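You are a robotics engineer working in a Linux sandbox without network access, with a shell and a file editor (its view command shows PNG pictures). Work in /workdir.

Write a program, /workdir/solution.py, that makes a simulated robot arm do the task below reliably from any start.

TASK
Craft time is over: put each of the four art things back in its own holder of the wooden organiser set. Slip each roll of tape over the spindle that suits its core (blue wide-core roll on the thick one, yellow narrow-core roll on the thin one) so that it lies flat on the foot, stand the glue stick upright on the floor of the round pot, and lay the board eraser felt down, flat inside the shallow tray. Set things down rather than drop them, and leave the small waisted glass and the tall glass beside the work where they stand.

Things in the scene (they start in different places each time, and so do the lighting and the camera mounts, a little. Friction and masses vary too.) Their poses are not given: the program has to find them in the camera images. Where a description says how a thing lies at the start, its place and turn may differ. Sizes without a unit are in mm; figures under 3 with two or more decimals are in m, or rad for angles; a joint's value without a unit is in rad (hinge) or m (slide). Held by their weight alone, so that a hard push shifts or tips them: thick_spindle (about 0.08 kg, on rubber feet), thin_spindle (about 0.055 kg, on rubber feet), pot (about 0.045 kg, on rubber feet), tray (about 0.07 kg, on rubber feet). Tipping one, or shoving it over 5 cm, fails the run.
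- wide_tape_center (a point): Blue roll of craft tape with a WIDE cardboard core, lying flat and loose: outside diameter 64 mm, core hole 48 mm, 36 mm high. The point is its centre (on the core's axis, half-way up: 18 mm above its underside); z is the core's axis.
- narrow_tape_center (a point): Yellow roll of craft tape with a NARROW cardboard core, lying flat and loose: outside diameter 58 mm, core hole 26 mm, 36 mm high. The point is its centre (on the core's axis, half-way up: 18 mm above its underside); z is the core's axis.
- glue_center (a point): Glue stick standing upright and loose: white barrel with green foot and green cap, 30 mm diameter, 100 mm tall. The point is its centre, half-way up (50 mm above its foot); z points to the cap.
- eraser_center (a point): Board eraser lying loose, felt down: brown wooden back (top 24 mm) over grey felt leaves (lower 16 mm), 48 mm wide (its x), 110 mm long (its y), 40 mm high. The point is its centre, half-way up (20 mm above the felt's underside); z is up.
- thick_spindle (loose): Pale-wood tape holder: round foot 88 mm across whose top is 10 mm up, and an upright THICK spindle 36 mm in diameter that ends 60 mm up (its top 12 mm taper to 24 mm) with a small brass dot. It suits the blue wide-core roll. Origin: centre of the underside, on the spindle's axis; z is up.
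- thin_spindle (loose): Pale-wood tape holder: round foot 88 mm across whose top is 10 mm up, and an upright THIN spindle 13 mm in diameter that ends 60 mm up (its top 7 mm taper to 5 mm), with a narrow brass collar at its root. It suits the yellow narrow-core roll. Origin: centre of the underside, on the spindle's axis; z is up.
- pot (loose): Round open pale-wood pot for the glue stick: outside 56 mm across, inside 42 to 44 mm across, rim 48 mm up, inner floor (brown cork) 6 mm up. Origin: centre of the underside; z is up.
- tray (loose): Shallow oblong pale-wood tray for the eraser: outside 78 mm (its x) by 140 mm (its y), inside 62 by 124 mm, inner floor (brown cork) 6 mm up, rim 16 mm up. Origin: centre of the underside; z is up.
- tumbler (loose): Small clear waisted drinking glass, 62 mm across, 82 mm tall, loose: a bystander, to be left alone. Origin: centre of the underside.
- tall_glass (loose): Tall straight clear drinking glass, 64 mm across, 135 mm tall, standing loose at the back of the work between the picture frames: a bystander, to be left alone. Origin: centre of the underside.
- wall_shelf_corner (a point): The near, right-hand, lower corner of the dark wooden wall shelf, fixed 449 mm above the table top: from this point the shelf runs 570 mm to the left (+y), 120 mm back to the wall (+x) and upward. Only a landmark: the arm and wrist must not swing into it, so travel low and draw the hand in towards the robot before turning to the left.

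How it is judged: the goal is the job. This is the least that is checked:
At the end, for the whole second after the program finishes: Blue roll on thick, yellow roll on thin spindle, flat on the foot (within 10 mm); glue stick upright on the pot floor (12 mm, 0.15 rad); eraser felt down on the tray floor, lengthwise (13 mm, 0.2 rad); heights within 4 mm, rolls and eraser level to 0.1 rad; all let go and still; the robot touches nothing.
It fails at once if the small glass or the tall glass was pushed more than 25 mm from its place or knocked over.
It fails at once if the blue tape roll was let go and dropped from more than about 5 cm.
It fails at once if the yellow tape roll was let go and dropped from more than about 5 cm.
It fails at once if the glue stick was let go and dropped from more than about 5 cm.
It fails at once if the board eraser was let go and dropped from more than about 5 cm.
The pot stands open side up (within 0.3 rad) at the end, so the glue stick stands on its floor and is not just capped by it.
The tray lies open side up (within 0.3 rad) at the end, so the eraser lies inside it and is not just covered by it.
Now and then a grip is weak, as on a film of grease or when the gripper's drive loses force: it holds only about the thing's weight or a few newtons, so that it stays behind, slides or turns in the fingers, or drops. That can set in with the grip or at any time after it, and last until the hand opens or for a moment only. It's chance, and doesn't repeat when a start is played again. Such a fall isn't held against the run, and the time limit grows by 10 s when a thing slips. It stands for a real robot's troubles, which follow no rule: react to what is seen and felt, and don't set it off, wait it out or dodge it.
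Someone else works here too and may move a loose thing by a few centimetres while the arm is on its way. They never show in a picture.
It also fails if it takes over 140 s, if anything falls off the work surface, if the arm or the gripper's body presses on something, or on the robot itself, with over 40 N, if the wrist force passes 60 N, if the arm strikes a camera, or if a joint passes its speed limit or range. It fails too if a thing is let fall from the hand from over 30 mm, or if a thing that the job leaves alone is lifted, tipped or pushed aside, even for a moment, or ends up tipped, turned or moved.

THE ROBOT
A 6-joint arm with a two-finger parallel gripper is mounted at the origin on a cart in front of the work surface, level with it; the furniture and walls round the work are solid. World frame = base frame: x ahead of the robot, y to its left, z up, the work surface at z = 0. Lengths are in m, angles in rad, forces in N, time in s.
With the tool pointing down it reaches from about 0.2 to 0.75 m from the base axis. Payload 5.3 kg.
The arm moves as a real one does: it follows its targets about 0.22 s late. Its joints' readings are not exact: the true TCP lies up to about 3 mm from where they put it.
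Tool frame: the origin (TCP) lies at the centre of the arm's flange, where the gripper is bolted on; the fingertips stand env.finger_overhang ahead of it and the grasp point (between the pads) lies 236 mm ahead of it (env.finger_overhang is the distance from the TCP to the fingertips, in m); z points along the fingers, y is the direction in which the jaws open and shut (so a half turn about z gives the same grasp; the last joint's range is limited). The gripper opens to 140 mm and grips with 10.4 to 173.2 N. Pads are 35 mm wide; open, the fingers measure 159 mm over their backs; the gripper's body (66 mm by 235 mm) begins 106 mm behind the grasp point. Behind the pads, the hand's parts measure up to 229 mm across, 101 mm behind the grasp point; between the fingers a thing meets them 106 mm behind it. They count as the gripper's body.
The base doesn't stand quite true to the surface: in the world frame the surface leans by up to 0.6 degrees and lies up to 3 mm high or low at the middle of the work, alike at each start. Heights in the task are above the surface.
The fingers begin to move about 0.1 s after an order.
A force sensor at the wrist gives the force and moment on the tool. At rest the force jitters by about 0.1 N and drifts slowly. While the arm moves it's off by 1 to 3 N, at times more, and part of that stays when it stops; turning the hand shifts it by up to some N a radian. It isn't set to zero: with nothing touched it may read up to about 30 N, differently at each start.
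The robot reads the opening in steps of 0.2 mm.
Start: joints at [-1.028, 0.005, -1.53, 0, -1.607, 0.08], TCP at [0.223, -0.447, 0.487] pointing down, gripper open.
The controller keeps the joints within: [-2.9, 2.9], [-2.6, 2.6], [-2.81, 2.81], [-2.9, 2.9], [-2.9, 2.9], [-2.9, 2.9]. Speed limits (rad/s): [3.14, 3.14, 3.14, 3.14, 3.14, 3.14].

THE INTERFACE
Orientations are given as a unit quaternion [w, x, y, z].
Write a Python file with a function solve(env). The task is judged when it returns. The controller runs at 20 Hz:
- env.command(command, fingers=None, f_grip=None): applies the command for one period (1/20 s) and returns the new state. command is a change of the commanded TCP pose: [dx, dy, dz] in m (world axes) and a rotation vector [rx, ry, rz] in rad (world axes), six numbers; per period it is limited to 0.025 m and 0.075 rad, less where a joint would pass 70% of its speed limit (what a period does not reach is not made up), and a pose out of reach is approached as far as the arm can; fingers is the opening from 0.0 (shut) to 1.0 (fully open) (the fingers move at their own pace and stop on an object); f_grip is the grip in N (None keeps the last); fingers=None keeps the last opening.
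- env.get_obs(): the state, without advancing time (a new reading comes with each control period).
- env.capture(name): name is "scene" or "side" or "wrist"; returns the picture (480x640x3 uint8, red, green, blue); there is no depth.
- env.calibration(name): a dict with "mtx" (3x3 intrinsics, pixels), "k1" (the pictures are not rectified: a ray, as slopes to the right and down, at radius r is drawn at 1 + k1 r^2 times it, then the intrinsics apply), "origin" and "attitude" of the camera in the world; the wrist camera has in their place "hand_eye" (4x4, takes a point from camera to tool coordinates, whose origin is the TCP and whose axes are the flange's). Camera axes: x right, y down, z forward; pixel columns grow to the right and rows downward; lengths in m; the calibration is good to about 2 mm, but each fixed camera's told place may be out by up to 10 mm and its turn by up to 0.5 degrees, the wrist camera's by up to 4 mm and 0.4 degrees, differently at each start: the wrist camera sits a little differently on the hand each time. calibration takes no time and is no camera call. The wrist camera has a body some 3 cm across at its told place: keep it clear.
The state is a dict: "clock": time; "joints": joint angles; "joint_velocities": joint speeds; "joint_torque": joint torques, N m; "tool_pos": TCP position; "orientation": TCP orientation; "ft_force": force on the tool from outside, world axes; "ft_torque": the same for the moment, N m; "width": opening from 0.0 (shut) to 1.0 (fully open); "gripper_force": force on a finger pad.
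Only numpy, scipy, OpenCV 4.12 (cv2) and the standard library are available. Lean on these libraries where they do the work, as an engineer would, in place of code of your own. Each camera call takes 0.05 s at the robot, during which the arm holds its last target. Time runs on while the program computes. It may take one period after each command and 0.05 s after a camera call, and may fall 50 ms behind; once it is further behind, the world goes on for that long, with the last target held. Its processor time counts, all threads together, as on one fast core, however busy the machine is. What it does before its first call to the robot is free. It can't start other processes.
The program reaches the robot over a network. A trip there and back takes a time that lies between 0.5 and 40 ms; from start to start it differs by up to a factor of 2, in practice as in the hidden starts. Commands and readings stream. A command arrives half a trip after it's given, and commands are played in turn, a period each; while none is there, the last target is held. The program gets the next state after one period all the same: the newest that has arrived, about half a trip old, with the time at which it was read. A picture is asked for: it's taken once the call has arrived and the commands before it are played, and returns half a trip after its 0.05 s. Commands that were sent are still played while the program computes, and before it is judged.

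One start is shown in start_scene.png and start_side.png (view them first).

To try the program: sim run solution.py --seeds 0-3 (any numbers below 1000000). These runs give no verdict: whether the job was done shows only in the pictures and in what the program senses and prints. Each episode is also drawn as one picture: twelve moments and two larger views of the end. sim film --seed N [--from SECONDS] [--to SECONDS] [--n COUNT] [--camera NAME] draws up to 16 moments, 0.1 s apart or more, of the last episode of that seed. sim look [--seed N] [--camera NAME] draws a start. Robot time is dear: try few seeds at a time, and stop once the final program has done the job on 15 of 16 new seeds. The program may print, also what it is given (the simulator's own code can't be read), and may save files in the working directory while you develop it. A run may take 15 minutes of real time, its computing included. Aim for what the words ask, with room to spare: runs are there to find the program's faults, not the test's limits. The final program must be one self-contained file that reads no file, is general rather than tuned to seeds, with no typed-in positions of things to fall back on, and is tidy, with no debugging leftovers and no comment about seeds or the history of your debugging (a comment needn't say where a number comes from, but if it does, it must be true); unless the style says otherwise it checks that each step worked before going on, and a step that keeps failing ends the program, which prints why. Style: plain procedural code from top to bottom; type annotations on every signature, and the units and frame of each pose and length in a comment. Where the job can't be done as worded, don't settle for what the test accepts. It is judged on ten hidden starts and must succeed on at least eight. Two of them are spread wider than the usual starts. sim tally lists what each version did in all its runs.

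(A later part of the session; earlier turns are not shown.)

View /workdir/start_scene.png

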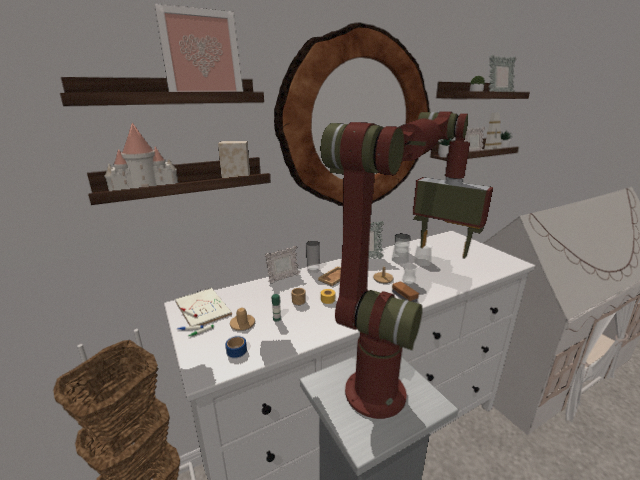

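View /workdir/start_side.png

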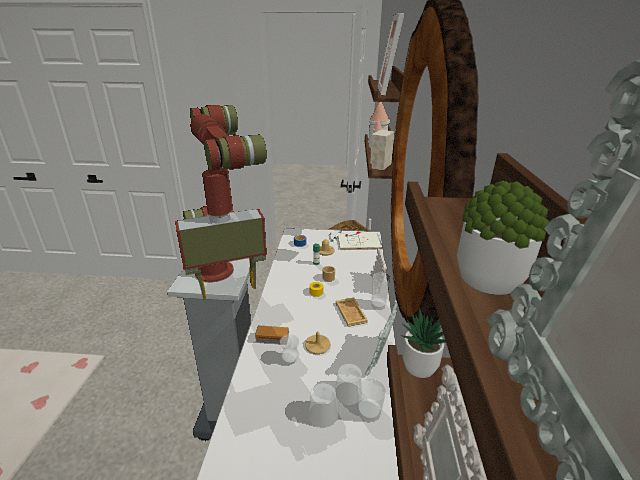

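```bash
cd /workdir && cat dev/run.sh && wc -l solution.py && sed -n 1,700p solution.py
```

```bash
cd /workdir && sed -n 700,1400p solution.py | head -c 29000
```

```text
#!/bin/bash
cd /workdir; cat solution.py dev/hook.py > dev/traced.py; [ -n "$2" ] && { echo "DROP=$2"; cat dev/drop.py; } >> dev/traced.py
sim run dev/traced.py --seeds $1 > dev/out.txt 2>&1
python3 - <<'P'
import re,os
seed=None
for l in open('/workdir/dev/out.txt'):
    m=re.match(r'seed (\d+):',l)
    if m: seed=m.group(1)
    m=re.search(r'KEY (\d+)',l)
    if m: os.replace(f'/workdir/dev/r_{m.group(1)}.pkl',f'/workdir/dev/run_{seed}.pkl')
    elif 'printed:' not in l: print(l.rstrip().replace('(forces smoothed over 0.04 s; joint_speed as a share of its limit)',''))
P
1369 solution.py
"""Put two tape rolls, a glue stick and a board eraser back in their holders.

The wrist camera sweeps the dresser and finds each thing by fitting its known shape to its
coloured outline. Each thing is then picked with the grasp that keeps the hand clearest of its
surroundings, measured again in the hand, lowered into its holder until the wrist feels the
seat, let go and checked in a last picture.

Lengths are in m, angles in rad, forces in N, times in s and picture coordinates in px.
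  world frame  the robot's base: x ahead, y left, z up
  tool frame   origin at the flange, z along the fingers, y along the jaws, camera on the +x side
  thing frame  origin at the centre of the thing's underside, z up when it stands as it should
  pose         a 4x4 matrix from a thing's (or the camera's, or the tool's) frame to the world
  hand         [x, y, z, yaw, pitch]: the grasp point in the world, the heading of tool x, and the
               swing of the fingers about the jaw axis towards that heading (0 = straight down)
"""
from dataclasses import dataclass, field, replace
from typing import Any

import cv2
import numpy as np
from scipy.optimize import least_squares
from scipy.spatial.transform import Rotation

Array = np.ndarray

# ---------------------------------------------------------------------------------- the robot
PERIOD = 0.05                   # s
GRASP_REACH = 0.236             # m along tool z, from the flange to the grasp point
FULL_OPENING = 0.140            # m
GRIP_FORCE = 15.0               # N
FINGER_ROOM = 0.011             # m between each pad and a thing on the way down
SPEED = 0.38                    # m/s with an empty hand
CARRY_SPEED = 0.28              # m/s
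TURN_LEVER = 0.32               # m: a turn of 1 rad is paced like a move of this length
ACCELERATION = 1.2              # m/s^2
MAX_TWIST = 2.6                 # rad between the hand's yaw and the arm's heading (last joint)
WRIST_BEHIND = 0.18             # m along tool z, from the wrist joint to the flange
SHOULDER = np.array([0.0, 0.0, 0.25])   # m, world
UPPER_ARM, FOREARM = 0.40, 0.50         # m
ARM_OFFSET = 0.04               # m by which the wrist lies to the right of the arm's plane
SAFE_GAP = 0.022                # m of clearance that the hand keeps wherever it can
LEAST_GAP = 0.002               # m of clearance without which it does not go
ATTEMPTS = 6                    # at each thing
# Marks on the fully open fingers (m, tool frame): the left and the right pad's edge, and the
# outer corner of the left and the right fingertip.
FINGER_MARKS = np.array([[0.0, -0.0708, 0.248], [0.0, 0.0708, 0.248],
                         [0.0176, -0.076, 0.248], [0.0176, 0.076, 0.248]])
REACHES = (20, 12, 6, 3)        # px within which an edge is looked for in each round of a fit
EDGE_BLEED = 0.8                # px by which the bright top eats into an outline

# ---------------------------------------------------------------------------------- the room
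# A solid is an upright prism with rounded corners (m and rad, world frame):
#   [centre x, centre y, yaw, half length x, half length y, corner radius, bottom z, top z]
FURNITURE = np.array([
    [0.500, -0.330, 0.00, 0.260, 0.790, 0.000, -1.00, -0.018],  # dresser, sunk to let fingertips near
    [0.860, -0.300, 0.00, 0.100, 1.500, 0.000, -1.00, 2.000],   # wall
    [0.740, 0.305, 0.00, 0.100, 0.290, 0.000, 0.445, 1.200],    # left wall shelves
    [0.740, -1.100, 0.00, 0.100, 0.300, 0.000, 0.445, 1.200],   # right wall shelves
    [0.765, -0.420, 0.00, 0.050, 0.170, 0.000, 0.250, 1.000],   # round mirror, in three steps
    [0.765, -0.420, 0.00, 0.050, 0.280, 0.000, 0.290, 1.000],
    [0.765, -0.420, 0.00, 0.050, 0.370, 0.000, 0.380, 1.000],
    [0.730, -0.025, 0.11, 0.025, 0.085, 0.000, 0.000, 0.150],   # left picture frame
    [0.722, -0.452, -0.36, 0.030, 0.112, 0.000, 0.000, 0.190],  # right picture frame
    [0.602, -0.603, 0.00, 0.000, 0.000, 0.045, 0.000, 0.110],   # three ornamental glasses
    [0.660, -0.668, 0.00, 0.000, 0.000, 0.045, 0.000, 0.110],
    [0.533, -0.683, 0.00, 0.000, 0.000, 0.045, 0.000, 0.110],
    [0.640, 0.338, 0.14, 0.106, 0.076, 0.000, 0.000, 0.020],    # drawing pad
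    [0.510, 0.380, 0.00, 0.032, 0.062, 0.000, 0.000, 0.012],    # crayons
])
TOP_MIN = np.array([0.24, -0.78])   # m, world x and y: the part of the dresser top in use
TOP_MAX = np.array([0.76, 0.46])
# Hands from which the wrist camera covers that part: the back row first, then the front row.
SWEEP = np.array([[0.470, y, 0.285, 0.0, 0.46] for y in (-0.48, -0.32, -0.16, 0.0, 0.16, 0.32)]
                 + [[0.335, y, 0.245, 0.0, 0.0] for y in (0.34, 0.12, -0.10, -0.32, -0.54)])


# ---------------------------------------------------------------------------------- the things
@dataclass(frozen=True)
class Shape:
    """An upright prism with rounded corners; lengths in m, thing frame."""
    colour: str
    half: tuple[float, float]                   # half lengths in x and y, less the corner radius
    radius: float
    height: float
    bands: tuple[tuple[float, float], ...]      # ranges of z that show the colour, main one first


SHAPES = {
    "blue roll": Shape("blue", (0.0, 0.0), 0.0317, 0.036, ((0.0, 0.036),)),
    "yellow roll": Shape("yellow", (0.0, 0.0), 0.0287, 0.036, ((0.0, 0.036),)),
    "glue stick": Shape("green", (0.0, 0.0), 0.0146, 0.100, ((0.070, 0.0995), (0.001, 0.014))),
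    "eraser": Shape("brown", (0.019, 0.050), 0.005, 0.040, ((0.017, 0.037),)),
    "thick spindle": Shape("wood", (0.0, 0.0), 0.044, 0.060, ((0.002, 0.010),)),
    "thin spindle": Shape("wood", (0.0, 0.0), 0.044, 0.060, ((0.002, 0.010),)),
    "pot": Shape("wood", (0.0, 0.0), 0.028, 0.048, ((0.002, 0.048),)),
    "tray": Shape("wood", (0.038, 0.069), 0.001, 0.016, ((0.002, 0.016),)),
}
GLASSES = {"tall glass": (0.032, 0.135), "small glass": (0.031, 0.082)}     # m: radius, height
HOLDER_OF = {"blue roll": "thick spindle", "yellow roll": "thin spindle",
             "glue stick": "pot", "eraser": "tray"}
SEAT = {"thick spindle": 0.010, "thin spindle": 0.010, "pot": 0.006, "tray": 0.006}  # m, thing z
SPINDLE_RADIUS = {"thick spindle": 0.018, "thin spindle": 0.0065}                    # m
# Heights at which the grasp point may take each thing (m, thing z), the preferred one first.
GRIP_HEIGHTS = {"blue roll": (0.021, 0.030), "yellow roll": (0.021, 0.030),
                "glue stick": (0.064,), "eraser": (0.031, 0.037)}


@dataclass
class Cell:
    """What the program knows about the robot and the scene."""
    env: Any
    matrix: Array                               # px, wrist camera intrinsics
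    k1: float
    hand_eye: Array                             # 4x4, camera frame to tool frame
    hand: Array                                 # the hand last commanded
    plane: Array = field(default_factory=lambda: np.zeros(3))   # top: z = plane . [1, x, y], world
    poses: dict[str, Array] = field(default_factory=dict)       # poses of things and holders
    glasses: list[Array] = field(default_factory=list)          # solids
    placed: set[str] = field(default_factory=set)
    opening: float = FULL_OPENING               # m, between the pads
    held: str | None = None
    grip: Array | None = None                   # 4x4, the held thing's frame to the tool frame


@dataclass
class Layer:
    """One way of telling a colour from its surroundings in a picture."""
    mask: Array                                 # 1 where a pixel has the colour
    tint: Array                                 # how much of the colour a pixel has


@dataclass
class View:
    """One wrist picture, split into colours."""
    tool: Array                                 # pose of the tool
    camera: Array                               # pose of the camera
    grey: Array
    layers: dict[str, list[Layer]]              # by colour, the most often right first
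    coloured: Array                             # 1 where a pixel has any strong colour
    hidden: Array                               # 1 where the hand blocks the view


@dataclass
class Sighting:
    """A shape at a pose in a view, and what the view shows along its outline."""
    pose: Array
    hits: float                                 # share of the outline where its colour ends
    merged: float                               # share with its colour on both sides
    misses: float                               # share in plain sight with neither
    vividness: float                            # mean tint just inside, relative to the brightness


@dataclass
class Plan:
    """How to take a thing and put it in its holder."""
    cost: float                                 # s, with penalties for tight spots
    gap: float                                  # m, least clearance of the hand
    pick: Array                                 # the hand that takes the thing
    span: float                                 # m, the thing's size between the pads
    direct: bool                                # False if this grasp only serves to move it elsewhere


class StepFailed(Exception):
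    """A step did not work; the message says why."""


class LostSight(StepFailed):
    """A step failed and left it unknown where a thing is; the arguments are why, and its name."""


# ---------------------------------------------------------------------------------- geometry
def make_pose(position: Any, yaw: float = 0.0) -> Array:
    """Upright pose at a position (m, world), turned by yaw (rad) about world z."""
    cos, sin = np.cos(yaw), np.sin(yaw)
    pose = np.eye(4)
    pose[:2, :2] = [[cos, -sin], [sin, cos]]
    pose[:3, 3] = position
    return pose


def transform(pose: Array, points: Array) -> Array:
    """Points (m) taken from a pose's own frame to its parent frame."""
    return points @ pose[:3, :3].T + pose[:3, 3]


def heading(pose: Array) -> float:
    """Heading (rad, about world z) of a pose's x axis."""
    return float(np.arctan2(pose[1, 0], pose[0, 0]))


def axis_heading(pose: Array) -> float:
    """Heading (rad, about world z) of a pose's z axis, for a thing on its side."""
    return float(np.arctan2(pose[1, 2], pose[0, 2]))


def tool_pose(hand: Array) -> Array:
    """Pose of the tool for a hand."""
    cos, sin = np.cos(hand[4]), np.sin(hand[4])
    pose = make_pose(hand[:3], hand[3])
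    pose[:3, :3] = pose[:3, :3] @ np.array([[cos, 0, sin], [0, -1, 0], [sin, 0, -cos]])
    pose[:3, 3] -= GRASP_REACH * pose[:3, 2]
    return pose


def measured_pose(state: dict) -> Array:
    """Pose of the tool in a reading of the robot's state."""
    pose = make_pose(state["tool_pos"])
    pose[:3, :3] = Rotation.from_quat(state["orientation"], scalar_first=True).as_matrix()
    return pose


def top_z(cell: Cell, xy: Array) -> float:
    """World z (m) of the dresser top at a world x and y (m)."""
    return float(cell.plane[0] + cell.plane[1:] @ xy[:2])


def standing(cell: Cell, pose: Array) -> Array:
    """The upright pose on the dresser top straight below a pose."""
    return make_pose([*pose[:2, 3], top_z(cell, pose[:2, 3])], heading(pose))


def is_round(name: str) -> bool:
    """Whether a thing looks the same however it is turned about its z axis."""
    return SHAPES[name].half[0] == 0.0


def prism_points(shape: Shape, levels: Any) -> Array:
    """Points round a shape's side (m, thing frame) at the given levels of z (m)."""
    angles = (np.arange(32) + 0.5) * np.pi / 16
    around = np.column_stack([np.cos(angles), np.sin(angles)])
    ring = shape.radius * around + np.sign(around) * shape.half
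    return np.vstack([np.column_stack([ring, np.full(len(ring), z)]) for z in levels])


def cylinder_points(radius: float, levels: Any) -> Array:
    """Points (m) on rings of a radius (m) round the z axis at the given levels of z (m)."""
    return prism_points(Shape("", (0.0, 0.0), radius, 0.0, ()), levels)[::2]


def corners_of(name: str, pose: Array) -> Array:
    """Points (m, in the pose's parent frame) round the two ends of a thing at a pose."""
    return transform(pose, prism_points(SHAPES[name], (0, SHAPES[name].height)))


def height_over_top(cell: Cell, name: str, pose: Array) -> float:
    """How high (m) the lowest point of a thing at a pose is above the dresser top."""
    return float(corners_of(name, pose)[:, 2].min() - top_z(cell, pose[:2, 3]))


def box_points(low: Any, high: Any, step: float) -> Array:
    """Points at most a step (m) apart on the faces of a box between two corners (m)."""
    axes = [np.linspace(a, b, int(np.ceil(abs(b - a) / step)) + 1) for a, b in zip(low, high)]
    points = np.stack(np.meshgrid(*axes), axis=-1).reshape(-1, 3)
    return points[(np.isclose(points, low) | np.isclose(points, high)).any(axis=1)]


def solid_gaps(points: Array, solids: Array) -> Array:
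    """Distance (m, negative inside) from each point (m, world) to the nearest of the solids."""
    gaps = np.full(points.shape[:-1], np.inf, np.float32)
    x, y, z = np.moveaxis(points, -1, 0).astype(np.float32)
    for x0, y0, yaw, half_x, half_y, radius, bottom, top in solids.astype(np.float32):
        dx, dy = x - x0, y - y0
        over_x = np.abs(np.cos(yaw) * dx + np.sin(yaw) * dy) - half_x
        over_y = np.abs(np.cos(yaw) * dy - np.sin(yaw) * dx) - half_y
        side = np.sqrt(np.maximum(over_x, 0) ** 2 + np.maximum(over_y, 0) ** 2)
        side += np.minimum(np.maximum(over_x, over_y), 0) - radius
        gaps = np.minimum(gaps, np.maximum(side, np.maximum(bottom - z, z - top)))
    return gaps


def distance(first: Array, second: Array) -> float:
    """Horizontal distance (m) between two poses."""
    return float(np.linalg.norm(first[:2, 3] - second[:2, 3]))


# ---------------------------------------------------------------------------------- pictures
def project(cell: Cell, camera: Array, points: Array) -> Array:
    """Pixels of points (m) that are given in the parent frame of the camera's pose."""
    local = (points - camera[:3, 3]) @ camera[:3, :3]
    slopes = np.clip(local[..., :2] / np.maximum(local[..., 2:], 1e-3), -1.3, 1.3)
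    bent = slopes * (1 + cell.k1 * (slopes ** 2).sum(axis=-1, keepdims=True))
    return bent * np.diag(cell.matrix)[:2] + cell.matrix[:2, 2]


def back_project(cell: Cell, camera: Array, pixels: Array, z: float) -> Array:
    """World points (m) seen at pixels, if they lie at the height z (m, world)."""
    slopes = cv2.undistortPoints(pixels.reshape(-1, 1, 2).astype(float), cell.matrix,
< truncated lines 302-446 >
...t.sum(axis=1) + EDGE_BLEED
    return np.where(ends.any(axis=1), offsets, np.nan)


def rate(cell: Cell, view: View, layer: Layer, name: str, pose: Array) -> Sighting:
    """How well a thing at a pose agrees with a layer of a view."""
    points, normals = colour_outline(cell, view, name, pose)
    pixels = project(cell, view.camera, points)
    hit = np.abs(find_edges(view, layer, pixels, normals, 4)) < 2.3
    lines = pixels[:, None] + normals[:, None] * np.arange(-4, 5)[:, None]
    rest = ~hit & (sample(view.hidden, lines, 1.0) < 0.01).all(axis=1)
    merged = rest & (sample(layer.mask, lines)[:, 1:] > 0.5).all(axis=1)
    tint = view.layers[SHAPES[name].colour][0].tint
    vividness = np.minimum(sample(tint, lines[:, :1]) / (sample(view.grey, lines[:, :1]) + 0.05), 0.6)
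    return Sighting(pose, hit.mean(), merged.mean(), (rest & ~merged).mean(), vividness.mean())


def is_clear(sighting: Sighting, least_hits: float = 0.5) -> bool:
    """Whether enough of an outline was found, and little of it was missing."""
    return sighting.hits >= least_hits and sighting.misses + 0.5 * sighting.merged <= 0.35 * sighting.hits


def merit(sighting: Sighting) -> float:
    """A score by which to choose between fits of one thing."""
    return sighting.hits - sighting.misses


def likeness(sighting: Sighting) -> float:
    """A score by which to choose between places where a thing might be."""
    return merit(sighting) + 2 * sighting.vividness


def fit_layer(cell: Cell, view: View, layer: Layer, name: str, pose: Array, freedoms: Array,
              reaches: tuple[int, ...]) -> Sighting:
    """Move a pose until the thing's outline lies on its colour's edge.

    Each row of freedoms is a likely motion: a shift (m) and a turn (rad) about the thing's centre,
    in world axes. There is one Gauss-Newton round for each search reach (px)."""
    pose, total = pose.copy(), np.zeros(len(freedoms))
    for reach in reaches:
        points, normals = colour_outline(cell, view, name, pose)
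        pixels = project(cell, view.camera, points)
        offsets = find_edges(view, layer, pixels, normals, reach)
        found = np.isfinite(offsets)
        if found.sum() < 8:
            break
        centre = transform(pose, np.array([0, 0, SHAPES[name].height / 2]))
        motions = freedoms[:, None, :3] + np.cross(freedoms[:, None, 3:], points - centre)
        slopes = ((project(cell, view.camera, points + 0.01 * motions) - pixels) * normals).sum(axis=2).T
        slopes, offsets, step = 100 * slopes[found], offsets[found], np.zeros(len(freedoms))
        for scale in (reach / 2, reach / 4, reach / 4):
            weighted = slopes.T / (1 + ((offsets - slopes @ step) / scale) ** 2)
            step = np.linalg.solve(weighted @ slopes + 4 * np.eye(len(step)), weighted @ offsets - 4 * total)
        total += step
        motion = step @ freedoms
        turn = cv2.Rodrigues(motion[3:])[0]
        pose[:3, :3] = turn @ pose[:3, :3]
        pose[:3, 3] = centre + motion[:3] + turn @ (pose[:3, 3] - centre)
    return rate(cell, view, layer, name, pose)


def fit(cell: Cell, view: View, name: str, pose: Array, freedoms: Array, reaches: tuple[int, ...]) -> Sighting:
    """The best of the fits in the layers of a thing's colour; see fit_layer."""
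    sightings = []
    for layer in view.layers[SHAPES[name].colour]:
        sightings.append(fit_layer(cell, view, layer, name, pose, freedoms, reaches))
        if sightings[-1].misses + sightings[-1].merged <= 0.05 * sightings[-1].hits:
            break
    return max(sightings, key=merit)


def is_perched(cell: Cell, name: str, pose: Array) -> bool:
    """Whether a thing at a pose is higher than the dresser top and the holders' seats."""
    return height_over_top(cell, name, pose) > 0.012


def sliding(name: str, pose: Array, perched: bool = False) -> Array:
    """The freedoms (m and rad, world axes) of a thing that may have slid and turned where it rests.
    Its height is one of them only if it is perched on something."""
    turns = not is_round(name) or abs(pose[2, 2]) < 0.9
    return np.diag([0.03, 0.03, 0.03, 0, 0, 0.5])[[True, True, perched, False, False, turns]]


def fit_resting(cell: Cell, view: View, name: str, pose: Array) -> Sighting:
    """Fit a thing that rests at about a pose."""
    return fit(cell, view, name, pose, sliding(name, pose, is_perched(cell, name, pose)), REACHES)


def blob_poses(cell: Cell, view: View, layer: Layer, name: str) -> list[Array]:
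    """A first guess of a thing's upright pose for each patch of a layer that could be that thing."""
    shape = SHAPES[name]
    length = 2 * (shape.half[1] + shape.radius)
    mask = cv2.morphologyEx(layer.mask.astype(np.uint8), cv2.MORPH_OPEN, np.ones((2, 2)))
    poses = []
    for contour in cv2.findContours(mask, cv2.RETR_LIST, cv2.CHAIN_APPROX_SIMPLE)[0]:
        is_hole = cv2.contourArea(contour, oriented=True) > 0
        if is_hole or len(contour) < 4 or cv2.contourArea(cv2.convexHull(contour)) < 300:
            continue
        points = back_project(cell, view.camera, contour, float(np.mean(shape.bands[0])))
        centre, size, angle = cv2.minAreaRect(points[:, :2].astype(np.float32))
        if np.all(centre > TOP_MIN) and np.all(centre < TOP_MAX) and 0.6 < max(size) / length < 2.2:
            yaw = np.radians(angle) + (np.pi / 2 if size[0] > size[1] else 0.0)
            poses.append(standing(cell, make_pose([*centre, 0], yaw)))
    return poses


def lying_poses(name: str, blob: Array) -> list[Array]:
    """Poses of a thing on its side, turned every way, with its main band at a blob's pose."""
    shape = SHAPES[name]
    tipped = np.array([[0, 0, 1, -np.mean(shape.bands[0])], [0, 1, 0, 0],
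                       [-1, 0, 0, shape.half[0] + shape.radius], [0, 0, 0, 1]])
    return [blob @ make_pose([0, 0, 0], turn) @ tipped for turn in np.arange(24) * np.pi / 12]


def detect(cell: Cell, view: View, name: str, near: Array | None = None, lying: bool = False) -> list[Sighting]:
    """Fit a thing to each patch of its colour: only close to a pose if one is given, and on its
    side as well as standing if asked."""
    sightings = []
    for layer in view.layers[SHAPES[name].colour]:
        for blob in blob_poses(cell, view, layer, name):
            settled = any(distance(s.pose, blob) < 0.02 and s.hits > 0.95 for s in sightings)
            if not settled and (near is None or distance(blob, near) < 0.08):
                for pose in [blob, *(lying_poses(name, blob) if lying else [])]:
                    sightings.append(fit_layer(cell, view, layer, name, pose, sliding(name, pose), REACHES))
    places = np.array([[*s.pose[:2, 3], 0.05] for s in sightings]).reshape(-1, 3)
    return [s for s, gap in zip(sightings, solid_gaps(places, FURNITURE)) if gap > 0.005]


# ---------------------------------------------------------------------------------- the survey
def edge_strength(cell: Cell, view: View, radius: float, pose: Array) -> float:
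    """How sharp the outline is of a spindle of a radius (m) on a foot at a pose."""
    points, normals = outline(cell, view, transform(pose, cylinder_points(radius, (0.011, 0.050))))
    lines = project(cell, view.camera, points)[:, None] + normals[:, None] * np.arange(-2, 3)[:, None]
    shade = np.log(sample(view.grey, lines) + 0.05)
    return float(np.minimum(np.abs(shade[:, 2:] - shade[:, :-2]).max(axis=1), 0.15).mean())


def fit_plane(cell: Cell, tracks: dict[str, list[tuple[View, Sighting]]]) -> None:
    """Find the dresser top's height and lean from the parallax of the things on it."""
    def error(plane: Array) -> Array:
        """Scatter (mm) of each thing's sightings if it stood on this plane, and the plane's prior."""
        terms = [(plane[0] + plane[1:] @ [0.5, -0.15]) / 0.003, plane[1] / 0.008, plane[2] / 0.008]
        for name, track in tracks.items():
            eyes = np.array([view.camera[:3, 3] for view, _ in track])
            seen = np.array([s.pose[:3, 3] for _, s in track]) + [0, 0, np.mean(SHAPES[name].bands[0])]
            lift = plane[0] + seen[:, :2] @ plane[1:]
            places = seen[:, :2] + (eyes - seen)[:, :2] * (lift / (eyes - seen)[:, 2])[:, None]
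            terms.extend(1000 * (places - places.mean(axis=0)).ravel())
        return np.array(terms)

    cell.plane = least_squares(error, np.zeros(3), x_scale=0.003, loss="soft_l1").x


def find_things(cell: Cell, views: list[View]) -> None:
    """Find the four things and the four holders in the views of the sweep."""
    tracks: dict[str, list[tuple[View, Sighting]]] = {}
    taken: list[Array] = []
    for name in SHAPES:
        found = [(view, sighting) for view in views for sighting in detect(cell, view, name)
                 if is_clear(sighting) and all(distance(sighting.pose, pose) > 0.03 for pose in taken)]
        if not found:
            raise StepFailed(f"the {name} was not seen")
        found.sort(key=lambda pair: -likeness(pair[1]))
        best = found[0][1].pose
        taken += [sighting.pose for _, sighting in found if distance(sighting.pose, best) < 0.06]
        best_in_view = {id(view): (view, s) for view, s in found[::-1] if distance(s.pose, best) < 0.008}
        tracks[name] = sorted(best_in_view.values(), key=lambda pair: -merit(pair[1]))

    thickness = [np.mean([edge_strength(cell, view, SPINDLE_RADIUS["thick spindle"], sighting.pose)
                          - edge_strength(cell, view, SPINDLE_RADIUS["thin spindle"], sighting.pose)
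                          for view, sighting in tracks[name]]) for name in SPINDLE_RADIUS]
    if thickness[0] < thickness[1]:
        tracks["thick spindle"], tracks["thin spindle"] = tracks["thin spindle"], tracks["thick spindle"]
    fit_plane(cell, tracks)
    for name, ((view, sighting), *_) in tracks.items():
        cell.poses[name] = fit_resting(cell, view, name, standing(cell, sighting.pose)).pose


def ring_votes(cell: Cell, views: list[View], grid: Array, z: float, radius: float) -> Array:
    """For each node of an even grid (m, world x and y), how well the colourless edges in the views
    line up along a level ring about it with a radius (m), z (m) above the dresser top."""
    step = grid[1, 0, 0] - grid[0, 0, 0]
    coarse = cv2.resize(grid, None, fx=0.125, fy=0.125, interpolation=cv2.INTER_AREA)
    points = np.dstack([coarse, z + cell.plane[0] + coarse @ cell.plane[1:]])
    doubled_cos, doubled_sin, seen = np.zeros((3, *grid.shape[:2]), np.float32)
    for view in views:
        pixels = cv2.resize(project(cell, view.camera, points).astype(np.float32), grid.shape[1::-1])
        blocked = cv2.dilate(view.hidden + view.coloured, np.ones((7, 7)))
        free = (sample(blocked, pixels, 1.0) == 0).astype(np.float32)
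        flat = sample(view.grey, pixels)
        across, down = cv2.Sobel(flat, cv2.CV_32F, 1, 0), cv2.Sobel(flat, cv2.CV_32F, 0, 1)
        weight = free / (across ** 2 + down ** 2 + 0.04 ** 2)
        doubled_cos += weight * (across ** 2 - down ** 2)
        doubled_sin += weight * 2 * across * down
        seen += free
    span = int(radius / step) + 5
    rows, columns = np.mgrid[-span:span + 1, -span:span + 1]
    ring = np.exp(-0.5 * ((np.hypot(rows, columns) * step - radius) / 0.0012) ** 2)
    ring, angle = ring / ring.sum(), 2 * np.arctan2(rows, columns)
    votes = cv2.filter2D(doubled_cos, -1, ring * np.cos(angle)) + cv2.filter2D(doubled_sin, -1, ring * np.sin(angle))
    return votes / (cv2.filter2D(seen, -1, ring) + 0.7)


def find_glasses(cell: Cell, views: list[View]) -> None:
    """Find the two clear glasses by the rings of their rims and bottoms."""
    step = 0.00125                              # m
    counts = 8 * np.round((TOP_MAX - TOP_MIN) / step / 8).astype(int)
    grid = np.dstack(np.meshgrid(*(low + step * np.arange(n) for low, n in zip(TOP_MIN, counts)), indexing="ij"))
    room = solid_gaps(np.dstack([grid, np.full(counts, 0.05)]), FURNITURE)
    bottoms = cv2.dilate(ring_votes(cell, views, grid, 0.013, 0.026), np.ones((3, 3)))
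    cell.glasses = []
    for name, (radius, height) in GLASSES.items():
        votes = ring_votes(cell, views, grid, height, radius - 0.001) + 0.5 * bottoms
        votes[room < 0.02] = 0
        for glass in cell.glasses:
            votes[np.linalg.norm(grid - glass[:2], axis=2) < 0.06] = 0
        best = np.unravel_index(votes.argmax(), votes.shape)
        if votes[best] < 0.35:
            raise StepFailed(f"the {name} was not seen")
        cell.glasses.append(np.array([*grid[best], 0, 0, 0, radius, 0, height + top_z(cell, grid[best])]))


# ---------------------------------------------------------------------------------- clearance
def thing_solid(name: str, pose: Array) -> Array:
    """The solid that encloses a thing at a pose."""
    shape = SHAPES[name]
    if abs(pose[2, 2]) > 0.9:
        centre = transform(pose, np.array([0, 0, shape.height / 2]))
        return np.array([*centre[:2], heading(pose), *shape.half, shape.radius, 0, centre[2] + shape.height / 2])
    points = corners_of(name, pose)
    centre, size, angle = cv2.minAreaRect(points[:, :2].astype(np.float32))
    return np.array([*centre, np.radians(angle), size[0] / 2, size[1] / 2, 0, 0, points[:, 2].max()])


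def obstacles(cell: Cell, without: tuple[str | None, ...]) -> Array:
    """The solids of the furniture, the glasses and all things but the named ones."""
    solids = [*FURNITURE, *cell.glasses]
    for name, pose in cell.poses.items():
        if name in without:
            continue
        solids.append(thing_solid(name, pose))
        if name in SPINDLE_RADIUS:
            solids.append(solids[-1].copy())
            solids[-1][5], solids[-2][7] = SPINDLE_RADIUS[name], pose[2, 3] + SEAT[name]
    return np.array(solids)


def hand_points(cell: Cell, opening: float) -> Array:
    """Points (m, tool frame) on the last link, the camera and the gripper at an opening (m)."""
    gap, eye = opening / 2, cell.hand_eye[:3, 3]
    parts = [cylinder_points(0.04, (-0.13, -0.08, -0.03)),
             box_points(eye - 0.017, eye + 0.017, 0.034),
             box_points((-0.033, -0.1175, 0.0), (0.033, 0.1175, 0.09), 0.045),
             box_points((-0.033, -0.1175, 0.13), (0.033, 0.1175, 0.13), 0.017)]
    for side in (-1, 1):
        parts.append(box_points((-0.018, side * gap, 0.15), (0.018, side * (gap + 0.011), 0.248), 0.018))
        parts.append(box_points((-0.026, side * gap, 0.135), (0.026, side * (gap + 0.045), 0.135), 0.026))
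    return np.vstack(parts)


def loaded_points(cell: Cell) -> Array:
    """Points (m, tool frame) on the hand as it is now and on what it holds."""
    points = hand_points(cell, cell.opening)
    if cell.held is None:
        return points
    shape = SHAPES[cell.held]
    half = np.array(shape.half) + shape.radius
    body = (prism_points(shape, np.linspace(0, shape.height, 3)) if is_round(cell.held)
            else box_points((*-half, 0), (*half, shape.height), 0.02))
```

```text
            else box_points((*-half, 0), (*half, shape.height), 0.02))
    return np.vstack([points, transform(cell.grip, body)])


def wrist_poses(tools: Array) -> Array:
    """For poses of the tool, poses at the wrist joint whose z is that joint's axis, to the arm's left."""
    wrists = tools[:, :3, 3] - WRIST_BEHIND * tools[:, :3, 2]
    out, up = np.linalg.norm(wrists[:, :2], axis=1), wrists[:, 2] - SHOULDER[2]
    reach = np.hypot(out, up)
    bend = np.arccos(np.clip((FOREARM ** 2 + reach ** 2 - UPPER_ARM ** 2) / (2 * FOREARM * reach), -1, 1))
    slope, bearing = np.arctan2(up, out) - bend, np.arctan2(wrists[:, 1], wrists[:, 0]) + ARM_OFFSET / out
    forearms = np.column_stack([np.cos(slope) * np.cos(bearing), np.cos(slope) * np.sin(bearing), np.sin(slope)])
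    axes = np.cross(forearms, tools[:, :3, 2])
    axes /= np.linalg.norm(axes, axis=1, keepdims=True)
    poses = tools.copy()
    poses[:, :3] = np.stack([forearms, np.cross(axes, forearms), axes, wrists], axis=2)
    return poses


def clearances(hands: Array, points: Array, solids: Array) -> Array:
    """For each hand, the least distance (m, up to 0.05) to the solids from points (m, tool frame) and
    from the wrist's motor; negative where the arm cannot reach."""
    tools = np.array([tool_pose(hand) for hand in hands])
    wrists, motor = wrist_poses(tools), cylinder_points(0.052, np.linspace(-0.04, 0.15, 6))
    world = np.hstack([part @ poses[:, :3, :3].transpose(0, 2, 1) + poses[:, None, :3, 3]
                       for part, poses in ((points, tools), (motor, wrists))])
    low, high = world.min(axis=(0, 1)) - 0.05, world.max(axis=(0, 1)) + 0.05
    turn = np.abs(np.sin(solids[:, 2:3]))
    extent = solids[:, 3:5] + turn * solids[:, 4:2:-1] + solids[:, 5:6]
    near = (np.all((solids[:, :2] + extent > low[:2]) & (solids[:, :2] - extent < high[:2]), axis=1)
            & (solids[:, 7] > low[2]) & (solids[:, 6] < high[2]))
    gaps = np.minimum(solid_gaps(world, solids[near]).min(axis=1), 0.05)
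    stretched = np.linalg.norm(wrists[:, :3, 3] - SHOULDER, axis=1) > UPPER_ARM + FOREARM - 0.05
    folded = np.linalg.norm(wrists[:, :2, 3], axis=1) < 0.2
    return np.where(stretched | folded, -0.02, gaps)


def crowding(gaps: Any) -> Any:
    """What clearances (m) below SAFE_GAP cost, as the time (s) worth spending to avoid them."""
    return 2.0 * (np.maximum(SAFE_GAP - gaps, 0) / 0.01) ** 2 + 20.0 * (gaps < LEAST_GAP)


# ---------------------------------------------------------------------------------- motion
def raised(hand: Array, up: float, back: float = 0.0) -> Array:
    """Hands moved up and back, against their heading (m)."""
    moved = hand.copy()
    moved[..., 0] -= back * np.cos(hand[..., 3])
    moved[..., 1] -= back * np.sin(hand[..., 3])
    moved[..., 2] += up
    return moved


def path_length(start: Array, goal: Array) -> float:
    """Length (m) of a straight move between two hands, turns included."""
    shift = np.linalg.norm(tool_pose(goal)[:3, 3] - tool_pose(start)[:3, 3])
    return float(np.hypot(shift, TURN_LEVER * np.linalg.norm(goal[3:] - start[3:])))


def tick(cell: Cell, change: Array) -> dict:
    """Command a change of the tool's pose (m and rad, world axes) for one period, and make sure
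    that a held thing is still there."""
    state = cell.env.command(change)
    if cell.held and state["width"] * FULL_OPENING < cell.opening - 0.012:
        name, cell.held = cell.held, None
        cell.poses[name] = standing(cell, measured_pose(state) @ cell.grip)
        raise LostSight(f"the {name} slipped out of the fingers", name)
    return state


def send(cell: Cell, start: Array, goal: Array) -> dict:
    """Command for one period the change between two poses of the tool."""
    turn = Rotation.from_matrix(goal[:3, :3] @ start[:3, :3].T).as_rotvec()
    return tick(cell, np.r_[goal[:3, 3] - start[:3, 3], turn])


def step_to(cell: Cell, hand: Array) -> dict:
    """Command a hand that is within one period's reach of the last."""
    last, cell.hand = cell.hand, hand
    return send(cell, tool_pose(last), tool_pose(hand))


def wait(cell: Cell, seconds: float) -> dict:
    """Hold the commanded pose for a time (s) and return the last state."""
    for _ in range(round(seconds / PERIOD)):
        state = tick(cell, np.zeros(6))
    return state


def settle(cell: Cell) -> None:
    """Wait until the arm is still, and make up any motion that the controller cut short."""
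    for _ in range(4):
        state = wait(cell, 0.25)
        for _ in range(20):
            if np.abs(state["joint_velocities"]).max() < 0.02:
                break
            state = wait(cell, PERIOD)
        now, goal = measured_pose(state), tool_pose(cell.hand)
        if np.abs(now - goal)[:3, 3].max() < 0.003 and np.abs(now - goal)[:3, :3].max() < 0.01:
            return
        send(cell, now, goal)
    raise StepFailed("the arm did not reach its pose")


def wrist_force(state: dict) -> Array:
    """The force on the tool (N, tool frame), where the sensor's offset stays put."""
    return measured_pose(state)[:3, :3].T @ state["ft_force"]


def follow(cell: Cell, hands: Array, force_limit: float) -> bool:
    """Command one hand per period. If the wrist force changes by more than a limit (N), go back to
    where that was felt and return True."""
    rest = wrist_force(cell.env.get_obs())
    sent = [cell.hand]
    for hand in hands:
        state = step_to(cell, hand)
        sent.append(hand)
        if np.linalg.norm(wrist_force(state) - rest) > force_limit:
            felt_at = min(sent[-12:], key=lambda past: np.linalg.norm(tool_pose(past)[:3, 3] - state["tool_pos"]))
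            for back in np.linspace(hand, felt_at, 2 + int(path_length(hand, felt_at) / 0.02))[1:]:
                step_to(cell, back)
            return True
    return False


def ramp(start: Array, goal: Array, speed: float) -> Array:
    """One hand per period along a straight move that starts and ends gently; speed in m/s."""
    length = path_length(start, goal)
    cruise = max(1, int(np.ceil(length / speed / PERIOD)), int(np.ceil(np.sqrt(length / ACCELERATION) / PERIOD)))
    blend = max(1, int(np.ceil(length / (cruise * PERIOD) / ACCELERATION / PERIOD)))
    shares = np.cumsum(np.convolve(np.ones(cruise), np.ones(blend))) / (cruise * blend)
    return start + shares[:, None] * (goal - start)


def move(cell: Cell, goal: Array, speed: float) -> None:
    """Move straight to a hand at a speed (m/s), where nothing should be in the way."""
    wrists = wrist_poses(np.array([tool_pose(hand) for hand in np.linspace(cell.hand, goal, 7)]))
    speed = min(speed, 1.2 * np.linalg.norm(wrists[:, :2, 3], axis=1).min())    # spares the base joint
    if follow(cell, ramp(cell.hand, goal, speed), 15.0):
        raise StepFailed("the hand ran into something")


def travel(cell: Cell, goal: Array) -> None:
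    """Go to a hand, or to the lowest free one above it, by a low and quick route that is clear."""
    points, solids = loaded_points(cell), obstacles(cell, (cell.held,))
    speed = CARRY_SPEED if cell.held else SPEED
    lifts = np.arange(0, 0.2, 0.02)             # m
    above = np.array([raised(goal, lift) for lift in lifts])
    goal = above[np.argmin(crowding(clearances(above, points, solids) + 0.01) + 10 * lifts)]

    routes = [[goal]]
    for lift in lifts:
        level = max(cell.hand[2], goal[2]) + lift
        first, last = raised(cell.hand, level - cell.hand[2]), raised(goal, level - goal[2])
        drawn_in = [np.r_[min(hand[0], 0.5), hand[1:]] for hand in (first, last)]
        routes += [[first, last, goal], [first, *drawn_in, last, goal]]
    best_cost, best_route = np.inf, routes[0]
    for route in routes:
        legs = list(zip([cell.hand, *route], route))
        cost = sum(path_length(*leg) / speed + 0.3 for leg in legs if path_length(*leg) > 1e-4)
        if cost >= best_cost:
            continue
        level_legs = legs[1:-1] or legs
        hands = np.vstack([np.linspace(*leg, 2 + int(path_length(*leg) / 0.025)) for leg in level_legs])
        cost += crowding(clearances(hands, points, solids).min())
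        if cost < best_cost:
            best_cost, best_route = cost, route
    if best_cost > 30:
        raise StepFailed("there is no clear way for the hand")
    for corner in best_route:
        if path_length(cell.hand, corner) > 1e-4:
            move(cell, corner, speed)


def set_opening(cell: Cell, opening: float) -> None:
    """Order the fingers to an opening (m)."""
    cell.opening = min(opening, FULL_OPENING)
    cell.env.command(np.zeros(6), fingers=cell.opening / FULL_OPENING, f_grip=GRIP_FORCE)


def widen(cell: Cell, opening: float) -> None:
    """Open the fingers towards an opening (m), as far as there is room beside them."""
    if opening <= cell.opening:
        return
    settle(cell)
    solids = obstacles(cell, ())
    openings = np.linspace(cell.opening, opening, 8)
    gaps = np.array([clearances(cell.hand[None], hand_points(cell, wide), solids)[0] for wide in openings])
    clear = np.minimum.accumulate(gaps) >= min(gaps[0], 0.015) - 1e-4
    set_opening(cell, openings[clear][-1])
    wait(cell, PERIOD + (cell.opening - openings[0]) / 0.28)


# ---------------------------------------------------------------------------------- looking
def look(cell: Cell) -> View:
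    """Let the arm settle and take a wrist picture."""
    settle(cell)
    picture = cell.env.capture("wrist")
    return make_view(cell, picture, cell.env.get_obs())


def sweep(cell: Cell, hands: Array) -> list[tuple[Array, dict]]:
    """A wrist picture and the robot's state at each of some hands, high above everything."""
    shots = []
    for hand in hands:
        move(cell, hand, SPEED)
        settle(cell)
        shots.append((cell.env.capture("wrist"), cell.env.get_obs()))
    return shots


def survey(cell: Cell) -> None:
    """Sweep the wrist camera over the dresser and find everything on it, adding the views from in
    between if the first ones are not enough."""
    set_opening(cell, FULL_OPENING)
    shots = sweep(cell, SWEEP)
    correct_hand_eye(cell, [picture for picture, _ in shots])
    views = [make_view(cell, *shot) for shot in shots]
    try:
        find_things(cell, views)
        find_glasses(cell, views)
    except StepFailed as failure:
        print(f"{failure}; looking again")
        between = raised((SWEEP[1:] + SWEEP[:-1])[::-1] / 2, -0.03, 0.02)
        views += [make_view(cell, *shot) for shot in sweep(cell, between)]
        find_things(cell, views)
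        find_glasses(cell, views)


def is_another(cell: Cell, name: str, pose: Array) -> bool:
    """Whether what was taken for a thing at a pose is really another one of about its size."""
    return any(other != name and is_round(other) == is_round(name) and distance(known, pose) < 0.02
               and abs(SHAPES[other].radius - SHAPES[name].radius) < 0.003 for other, known in cell.poses.items())


def track(cell: Cell, view: View) -> dict[str, Sighting]:
    """Update the poses of the loose things that a view shows clearly, and return their sightings."""
    if cell.held:
        hidden = view.hidden.copy()
        paint_out(cell, hidden, corners_of(cell.held, cell.grip), 4)
        view = replace(view, hidden=hidden)
    seen = {}
    for name, pose in cell.poses.items():
        pixel = project(cell, view.camera, pose[:3, 3])
        if name == cell.held or name in cell.placed or np.any(np.abs(pixel - [320, 200]) > [340, 260]):
            continue
        sightings = [fit_resting(cell, view, name, pose)]
        if sightings[0].misses + sightings[0].merged > 0.1 and abs(pose[2, 2]) > 0.9:
            sightings += detect(cell, view, name, near=pose)
        sightings = [s for s in sightings
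                     if is_clear(s, 0.4) and distance(s.pose, pose) < 0.06 and not is_another(cell, name, s.pose)]
        if sightings:
            seen[name] = max(sightings, key=merit)
            cell.poses[name] = seen[name].pose
    return seen


def search(cell: Cell, name: str) -> None:
    """Find a thing again, standing or on its side, starting where it was last known."""
    last = cell.poses[name]
    near = np.array([np.clip(last[0, 3] - 0.02, 0.36, 0.5), last[1, 3], 0.22, 0.0, 0.2])
    for hand in [near, raised(near, 0.02, 0.08), *sorted(SWEEP, key=lambda other: abs(other[1] - near[1]))]:
        travel(cell, hand)
        widen(cell, FULL_OPENING)
        view = look(cell)
        track(cell, view)
        sightings = detect(cell, view, name, lying=True) if name in HOLDER_OF else detect(cell, view, name, near=last)
        best = max(sightings, key=merit, default=None)
        if best is not None and best.misses > 0.1:
            higher = fit(cell, view, name, best.pose, sliding(name, best.pose, perched=True), REACHES)
            if is_perched(cell, name, higher.pose) and higher.misses < 0.5 * best.misses:
                sightings.append(higher)
        sightings = [s for s in sightings if is_clear(s, 0.65) and not is_another(cell, name, s.pose)]
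        if sightings:
            cell.poses[name] = max(sightings, key=likeness).pose
            return
    raise StepFailed(f"the {name} could not be found again")


# ---------------------------------------------------------------------------------- planning
def allowed_yaws(position: Array, yaw: float, step: float) -> Array:
    """Those of yaw plus whole steps (rad) that the last joint allows at a position (m, world)."""
    yaws = yaw + step * np.arange(-round(3 * np.pi / step), round(3 * np.pi / step) + 1)
    arm_heading = np.arctan2(position[1], position[0]) + 0.08
    return yaws[np.abs(yaws - arm_heading) < MAX_TWIST]


def grasps(name: str, pose: Array) -> list[tuple[Array, float, float]]:
    """Ways to take a thing at a pose: hands that all hold it alike, the span (m) between the pads,
    and a penalty (s) for being awkward."""
    shape = SHAPES[name]
    width, length = 2 * (np.array(shape.half) + shape.radius)
    ways = []
    if abs(pose[2, 2]) < 0.9:       # on its side: a quarter turn about the jaw axis stands it up
        point = transform(pose, np.array([0, 0, GRIP_HEIGHTS[name][-1] + 0.006]))
        point[2] += 0.009
        for turn, pitch in ((0.0, -0.7), (np.pi, 0.85)):
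            yaws = allowed_yaws(point, axis_heading(pose) + turn, 2 * np.pi)
            ways.append((np.array([[*point, yaw, pitch] for yaw in yaws]), length, 0.0))
        return [way for way in ways if len(way[0])]
    step = np.pi / 12 if is_round(name) else np.pi
    for rank, height in enumerate(GRIP_HEIGHTS[name]):
        for pitch in (0.0, 0.25, 0.5):
            point = pose[:3, 3] + [0, 0, height + 0.008 * np.sin(pitch)]
            turns = [(0.0, length)] if is_round(name) else [(0.0, length), (np.pi / 2, width)]
            for turn, span in turns:
                yaws = allowed_yaws(point, heading(pose) + turn, step)
                ways.append((np.array([[*point, yaw, pitch] for yaw in yaws]), span,
                             1.0 * rank + 3.0 * pitch + 1.5 * (span > 0.1)))
    return ways


def seat_pose(cell: Cell, name: str) -> Array:
    """Pose of a thing when it sits in its holder."""
    return cell.poses[HOLDER_OF[name]] @ make_pose([0, 0, SEAT[HOLDER_OF[name]]])


def hand_for(name: str, grip: Array, pose: Array, yaw: float) -> Array:
    """The hand, with a yaw (rad) as near as can be, that brings a thing held with a grip
    (4x4, thing frame to tool frame) to an upright pose."""
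    hand = np.array([0, 0, 0, yaw, np.arctan2(grip[0, 2], -grip[2, 2])])
    if not is_round(name):
        hand[3] += (heading(pose) - heading(tool_pose(hand) @ grip) + np.pi / 2) % np.pi - np.pi / 2
    hand[:3] = pose[:3, 3] - (tool_pose(hand) @ grip)[:3, 3]
    return hand


def stand_back(hand: Array) -> float:
    """How far back (m) a loaded hand has to stay for the camera to see past what it holds."""
    return 0.07 * (1 + hand[4])


def column_gaps(hands: Array, points: Array, solids: Array, back: float) -> Array:
    """For each hand, the least clearance (m) there, straight above, and above and back by a length (m)."""
    walls = solids[solids[:, 7] > 0.5]
    return np.min([clearances(hands, points, solids), clearances(raised(hands, 0.10), points, walls),
                   clearances(raised(hands, 0.10, back), points, walls)], axis=0)


def pick_gaps(cell: Cell, name: str, picks: Array, span: float) -> Array:
    """Clearance (m) of each hand that takes a thing with a span (m) between the pads."""
    in_holder = distance(cell.poses[name], seat_pose(cell, name)) < 0.03
    solids = obstacles(cell, (name, HOLDER_OF[name]) if in_holder else (name,))
    return column_gaps(picks, hand_points(cell, span + 2 * FINGER_ROOM), solids, 0.0)


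def placings(cell: Cell, name: str, grip: Array, span: float) -> tuple[Array, Array]:
    """The hands that seat a thing held with a grip (4x4, thing frame to tool frame) and a span (m)
    between the pads, and their clearances (m)."""
    seat, solids = seat_pose(cell, name), obstacles(cell, (name, HOLDER_OF[name]))
    yaws = allowed_yaws(seat[:3, 3], hand_for(name, grip, seat, 0.0)[3], np.pi / 12 if is_round(name) else np.pi)
    places = np.array([hand_for(name, grip, seat, yaw) for yaw in yaws])
    return places, column_gaps(places, hand_points(cell, span + FINGER_ROOM), solids, stand_back(places[0]))


def placing_costs(places: Array, gaps: Array, yaw: Any) -> Array:
    """What it costs (s) to seat a thing with each of some hands of given clearances (m), coming from
    a yaw (rad); the camera is best left facing away from the robot."""
    return crowding(gaps) + 0.5 * np.abs(places[:, 3] - yaw) + 0.25 * np.abs(places[:, 3])


def plan_for(cell: Cell, name: str) -> Plan:
    """The quickest way to take a thing and put it away that leaves the hand room at both ends."""
    pose, best = cell.poses[name], Plan(np.inf, 0.0, cell.hand, 0.0, True)
    for picks, span, penalty in sorted(grasps(name, pose), key=lambda way: way[2]):
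        if penalty >= best.cost:
            break
        at_thing = pick_gaps(cell, name, picks, span)
        places, at_holder = placings(cell, name, np.linalg.inv(tool_pose(picks[0])) @ pose, span)
        picking = penalty + crowding(at_thing) + 0.5 * np.abs(picks[:, 3] - cell.hand[3])
        costs = picking[:, None] + placing_costs(places, at_holder, picks[:, 3:4])
        i, j = np.unravel_index(costs.argmin(), costs.shape)
        if costs[i, j] < best.cost:
            best = Plan(costs[i, j], min(at_thing[i], at_holder[j]), picks[i], span, True)
    return best


def plan_shift(cell: Cell, name: str) -> Plan:
    """The roomiest way to take a thing just as it lies, only to move it to a better place."""
    pose, shape = cell.poses[name], SHAPES[name]
    ways = grasps(name, pose)
    if abs(pose[2, 2]) < 0.9:
        point = transform(pose, np.array([0, 0, shape.height / 2])) + [0, 0, 0.005]
        ways = [(np.array([[*point, yaw, pitch] for yaw in allowed_yaws(point, axis_heading(pose) + turn, np.pi)]),
                 span, 3.0 * pitch + 30.0 * span) for pitch in (0.0, 0.25)
                for turn, span in ((0.0, 2 * (shape.half[1] + shape.radius)), (np.pi / 2, shape.height))]
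    plans = [Plan(penalty + crowding(gap) + 0.5 * abs(pick[3]), gap, pick, span, False)
             for picks, span, penalty in ways for pick, gap in zip(picks, pick_gaps(cell, name, picks, span))]
    return min(plans, key=lambda plan: plan.cost)


def spots_near(xy: Array, step: float) -> Array:
    """A grid of places (m, world x and y) a step (m) apart round a place, well inside the dresser top."""
    spots = xy + step * np.mgrid[-7:8, -7:8].reshape(2, -1).T
    return spots[np.all((spots > TOP_MIN + 0.06) & (spots < TOP_MAX - 0.06), axis=1)]


def shifted(cell: Cell, hand: Array, spot: Array, yaw: float) -> Array:
    """A hand moved to a spot (m, world x and y) and a yaw (rad), as high over the top as before."""
    return np.array([*spot, hand[2] + top_z(cell, spot) - top_z(cell, hand), yaw, hand[4]])


def roomy_spot(cell: Cell, pick: Array) -> Array:
    """The hand that lays the held thing, taken with a hand, where it can well be taken to its holder."""
    name, solids = cell.held, obstacles(cell, (cell.held,))
    spots = spots_near(pick[:2], 0.04)
    room = solid_gaps(np.column_stack([spots, np.full(len(spots), 0.01)]), solids[solids[:, 7] > 0])
    spots = spots[np.argsort(0.1 * np.linalg.norm(spots - pick[:2], axis=1) - np.minimum(room, 0.1))[:6]]
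    hands = np.array([shifted(cell, pick, spot, yaw) for spot in spots for yaw in allowed_yaws(spot, 0.0, np.pi / 4)])
    costs = [plan_for(replace(cell, poses={**cell.poses, name: tool_pose(hand) @ cell.grip}), name).cost
             for hand in hands]
    return hands[np.argmin(costs + crowding(clearances(hands, loaded_points(cell), solids)))]


# ---------------------------------------------------------------------------------- the job
def followed(name: str, pick: Array, before: Array, after: Array) -> Array:
    """A hand moved along with a thing whose pose has changed a little."""
    turn = 0.0
    if not is_round(name) or abs(after[2, 2]) < 0.9:
        turn = np.arctan2(after[1, 1], after[0, 1]) - np.arctan2(before[1, 1], before[0, 1])
        turn = (turn + np.pi / 2) % np.pi - np.pi / 2
    return np.r_[transform(make_pose(after[:3, 3], turn), pick[:3] - before[:3, 3]), pick[3] + turn, pick[4]]


def approach(cell: Cell, name: str) -> Plan:
    """Bring the open fingers to just above a thing, planning anew if it or its neighbours moved."""
    for _ in range(3):
        plan, planned = plan_for(cell, name), cell.poses[name]
        if plan.gap < LEAST_GAP:
            plan = plan_shift(cell, name)
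        if plan.gap < LEAST_GAP:
            raise StepFailed(f"there is no room for the hand at the {name}")
        pick, top = plan.pick, thing_solid(name, planned)[7]
        opening = max(plan.span + 2 * FINGER_ROOM, 0.075)       # m, wide enough to see between
        set_opening(cell, min(opening, cell.opening))
        for height in (0.07, 0.03):             # m, of the grasp point above the thing
            travel(cell, raised(pick, top + height - pick[2]))
            widen(cell, opening)
            if name not in track(cell, look(cell)):
                raise LostSight(f"the {name} is not where it was", name)
            pick = followed(name, plan.pick, planned, cell.poses[name])
            squeezed = pick_gaps(cell, name, pick[None], plan.span)[0] < min(0.012, plan.gap / 2)
            if squeezed or path_length(plan.pick, pick) > 0.012:
                break
        else:
            return replace(plan, pick=pick)
    raise StepFailed(f"the {name} keeps moving")


def take(cell: Cell, name: str) -> Plan:
    """Grip a thing, measure how it lies in the hand and lift it; return the plan that was used."""
    plan = approach(cell, name)
    pick = plan.pick
    set_opening(cell, plan.span + 2 * FINGER_ROOM)
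    move(cell, raised(pick, cell.hand[2] - pick[2]), 0.1)
    if follow(cell, np.vstack([ramp(cell.hand, pick, 0.08), [pick] * 4]), 6.0):
        raise StepFailed(f"the fingers met something on the way down to the {name}")
    settle(cell)
    for opening in np.arange(cell.opening, plan.span - 0.004, -0.004):
        set_opening(cell, opening)
    set_opening(cell, 0.0)
    cell.opening = wait(cell, 0.35)["width"] * FULL_OPENING
    if abs(cell.opening - plan.span) > 0.006:
        raise LostSight(f"the fingers did not close on the {name}", name)

    view = look(cell)
    grip = np.linalg.inv(view.tool) @ cell.poses[name]
    grip[1, 3] = -grip[1, 2] * SHAPES[name].height / 2          # the pads have centred it
    forward, sideways = make_pose([0, 0, 0], pick[3])[:3, :2].T
    freedoms = np.array([[*(0.005 * forward), 0, 0, 0], [*(0.0005 * sideways), 0, 0, 0], [0, 0, 0, 0, 0, 0.01]])
    sighting = fit(cell, view, name, view.tool @ grip, freedoms, (8, 4, 3))
    if sighting.hits < max(0.1, sighting.misses):
        raise LostSight(f"the {name} is not seen between the fingers", name)
    check_squeeze(cell, name)
    cell.held, cell.grip = name, np.linalg.inv(view.tool) @ sighting.pose
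    move(cell, raised(pick, 0.02), 0.12)
    check_grip(cell, look(cell))
    check_squeeze(cell, name)
    return plan


def check_squeeze(cell: Cell, name: str) -> None:
    """Fail if the pads press too lightly on a thing to carry it off."""
    if cell.env.get_obs()["gripper_force"] < 0.75 * GRIP_FORCE:
        raise StepFailed(f"the grip on the {name} is weak")


def measure_grip(cell: Cell, view: View) -> float:
    """Update how the held thing lies in the hand; return how far (m) any part of it has shifted,
    or infinity if it cannot be made out."""
    name, expected = cell.held, view.tool @ cell.grip
    forward, jaws = make_pose([0, 0, 0], cell.hand[3])[:3, :2].T
    freedoms = np.array([[*(0.004 * forward), 0, 0, 0], [0, 0, 0.01, 0, 0, 0], [0, 0, 0, *(0.04 * jaws)]])
    unmoved = fit(cell, view, name, expected, freedoms, ())
    if unmoved.misses <= max(0.06, 0.5 * unmoved.hits):
        return 0.0
    sighting = fit(cell, view, name, expected, freedoms, (28, *REACHES))
    if sighting.hits < max(0.1, 2 * sighting.misses):
        return np.inf
    cell.grip = np.linalg.inv(view.tool) @ sighting.pose
    return float(np.linalg.norm(corners_of(name, sighting.pose) - corners_of(name, expected), axis=1).max())


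def check_grip(cell: Cell, view: View) -> None:
    """Allow for a small shift of the held thing in the fingers, and fail if it slid far."""
    if measure_grip(cell, view) > 0.006:
        raise StepFailed(f"the {cell.held} slid in the fingers")


def lower(cell: Cell, goal: Array) -> float:
    """Lower the held thing until it is felt to stand, creeping near the hand where that is expected;
    return how far above that hand (m) the descent ended."""
    near = raised(goal, 0.005)
    creep = np.linspace(near, raised(goal, -0.006), 26)
    if not follow(cell, ramp(cell.hand, near, 0.07), 5.0):
        follow(cell, np.vstack([creep, [creep[-1]] * 4]), 3.0)
    height = float(cell.hand[2] - goal[2])
    step_to(cell, raised(cell.hand, 0.0005))
    wait(cell, 0.2)
    return height


def rise(cell: Cell, height: float) -> None:
    """Back straight up by a height (m), out of whatever the hand was touching."""
    for hand in ramp(cell.hand, raised(cell.hand, max(height, 0.0)), 0.15):
        step_to(cell, hand)


def let_go(cell: Cell, pose: Array) -> None:
    """Open the fingers a little and rise clear of the held thing, which now has this pose."""
    name, cell.held = cell.held, None
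    cell.poses[name] = pose
    set_opening(cell, cell.opening + FINGER_ROOM)
    wait(cell, 0.3)
    rise(cell, thing_solid(name, pose)[7] + 0.045 - cell.hand[2])


def set_down(cell: Cell, goal: Array) -> None:
    """Carry the held thing to a hand at which it rests on the dresser top, and let go."""
    travel(cell, raised(goal, 0.02))
    settle(cell)
    lower(cell, goal)
    let_go(cell, tool_pose(goal) @ cell.grip)


def carry_to_holder(cell: Cell, name: str) -> Array:
    """Carry the held thing to just above its holder, planning anew if the holder moved; return the
    hand that seats the thing."""
    holder = HOLDER_OF[name]
    above = SHAPES[holder].height - SEAT[holder] + 0.025        # m, from the seat to clear of the holder
    for _ in range(3):
        places, gaps = placings(cell, name, cell.grip, cell.opening)
        best = placing_costs(places, gaps, cell.hand[3]).argmin()
        if gaps[best] < LEAST_GAP:
            raise StepFailed(f"there is no room for the hand at the {holder}")
        place, expected = places[best], cell.poses[holder]
        travel(cell, raised(place, above + 0.005, stand_back(place)))
        view = look(cell)
        check_grip(cell, view)
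        if holder not in track(cell, view):
            raise LostSight(f"the {holder} is not where it was", holder)
        if distance(cell.poses[holder], expected) > 0.008:
            continue
        expected = cell.poses[holder]
        travel(cell, raised(hand_for(name, cell.grip, seat_pose(cell, name), place[3]), above))
        view = look(cell)
        check_grip(cell, view)
        track(cell, view)
        if distance(cell.poses[holder], expected) < 0.004:
            cell.poses[holder] = expected       # the view from further back showed more of it
            place = hand_for(name, cell.grip, seat_pose(cell, name), place[3])
            move(cell, raised(place, cell.hand[2] - place[2]), 0.05)
            return place
    raise StepFailed(f"the {holder} keeps moving")


def check_seat(cell: Cell, name: str) -> bool:
    """Look down at a thing's holder, and count the thing as placed if it is seen to sit there."""
    widen(cell, 0.11)
    view = look(cell)
    cell.placed.add(name)
    track(cell, view)
    seat = seat_pose(cell, name)
    sighting = fit_resting(cell, view, name, seat)
    aligned = is_round(n
```

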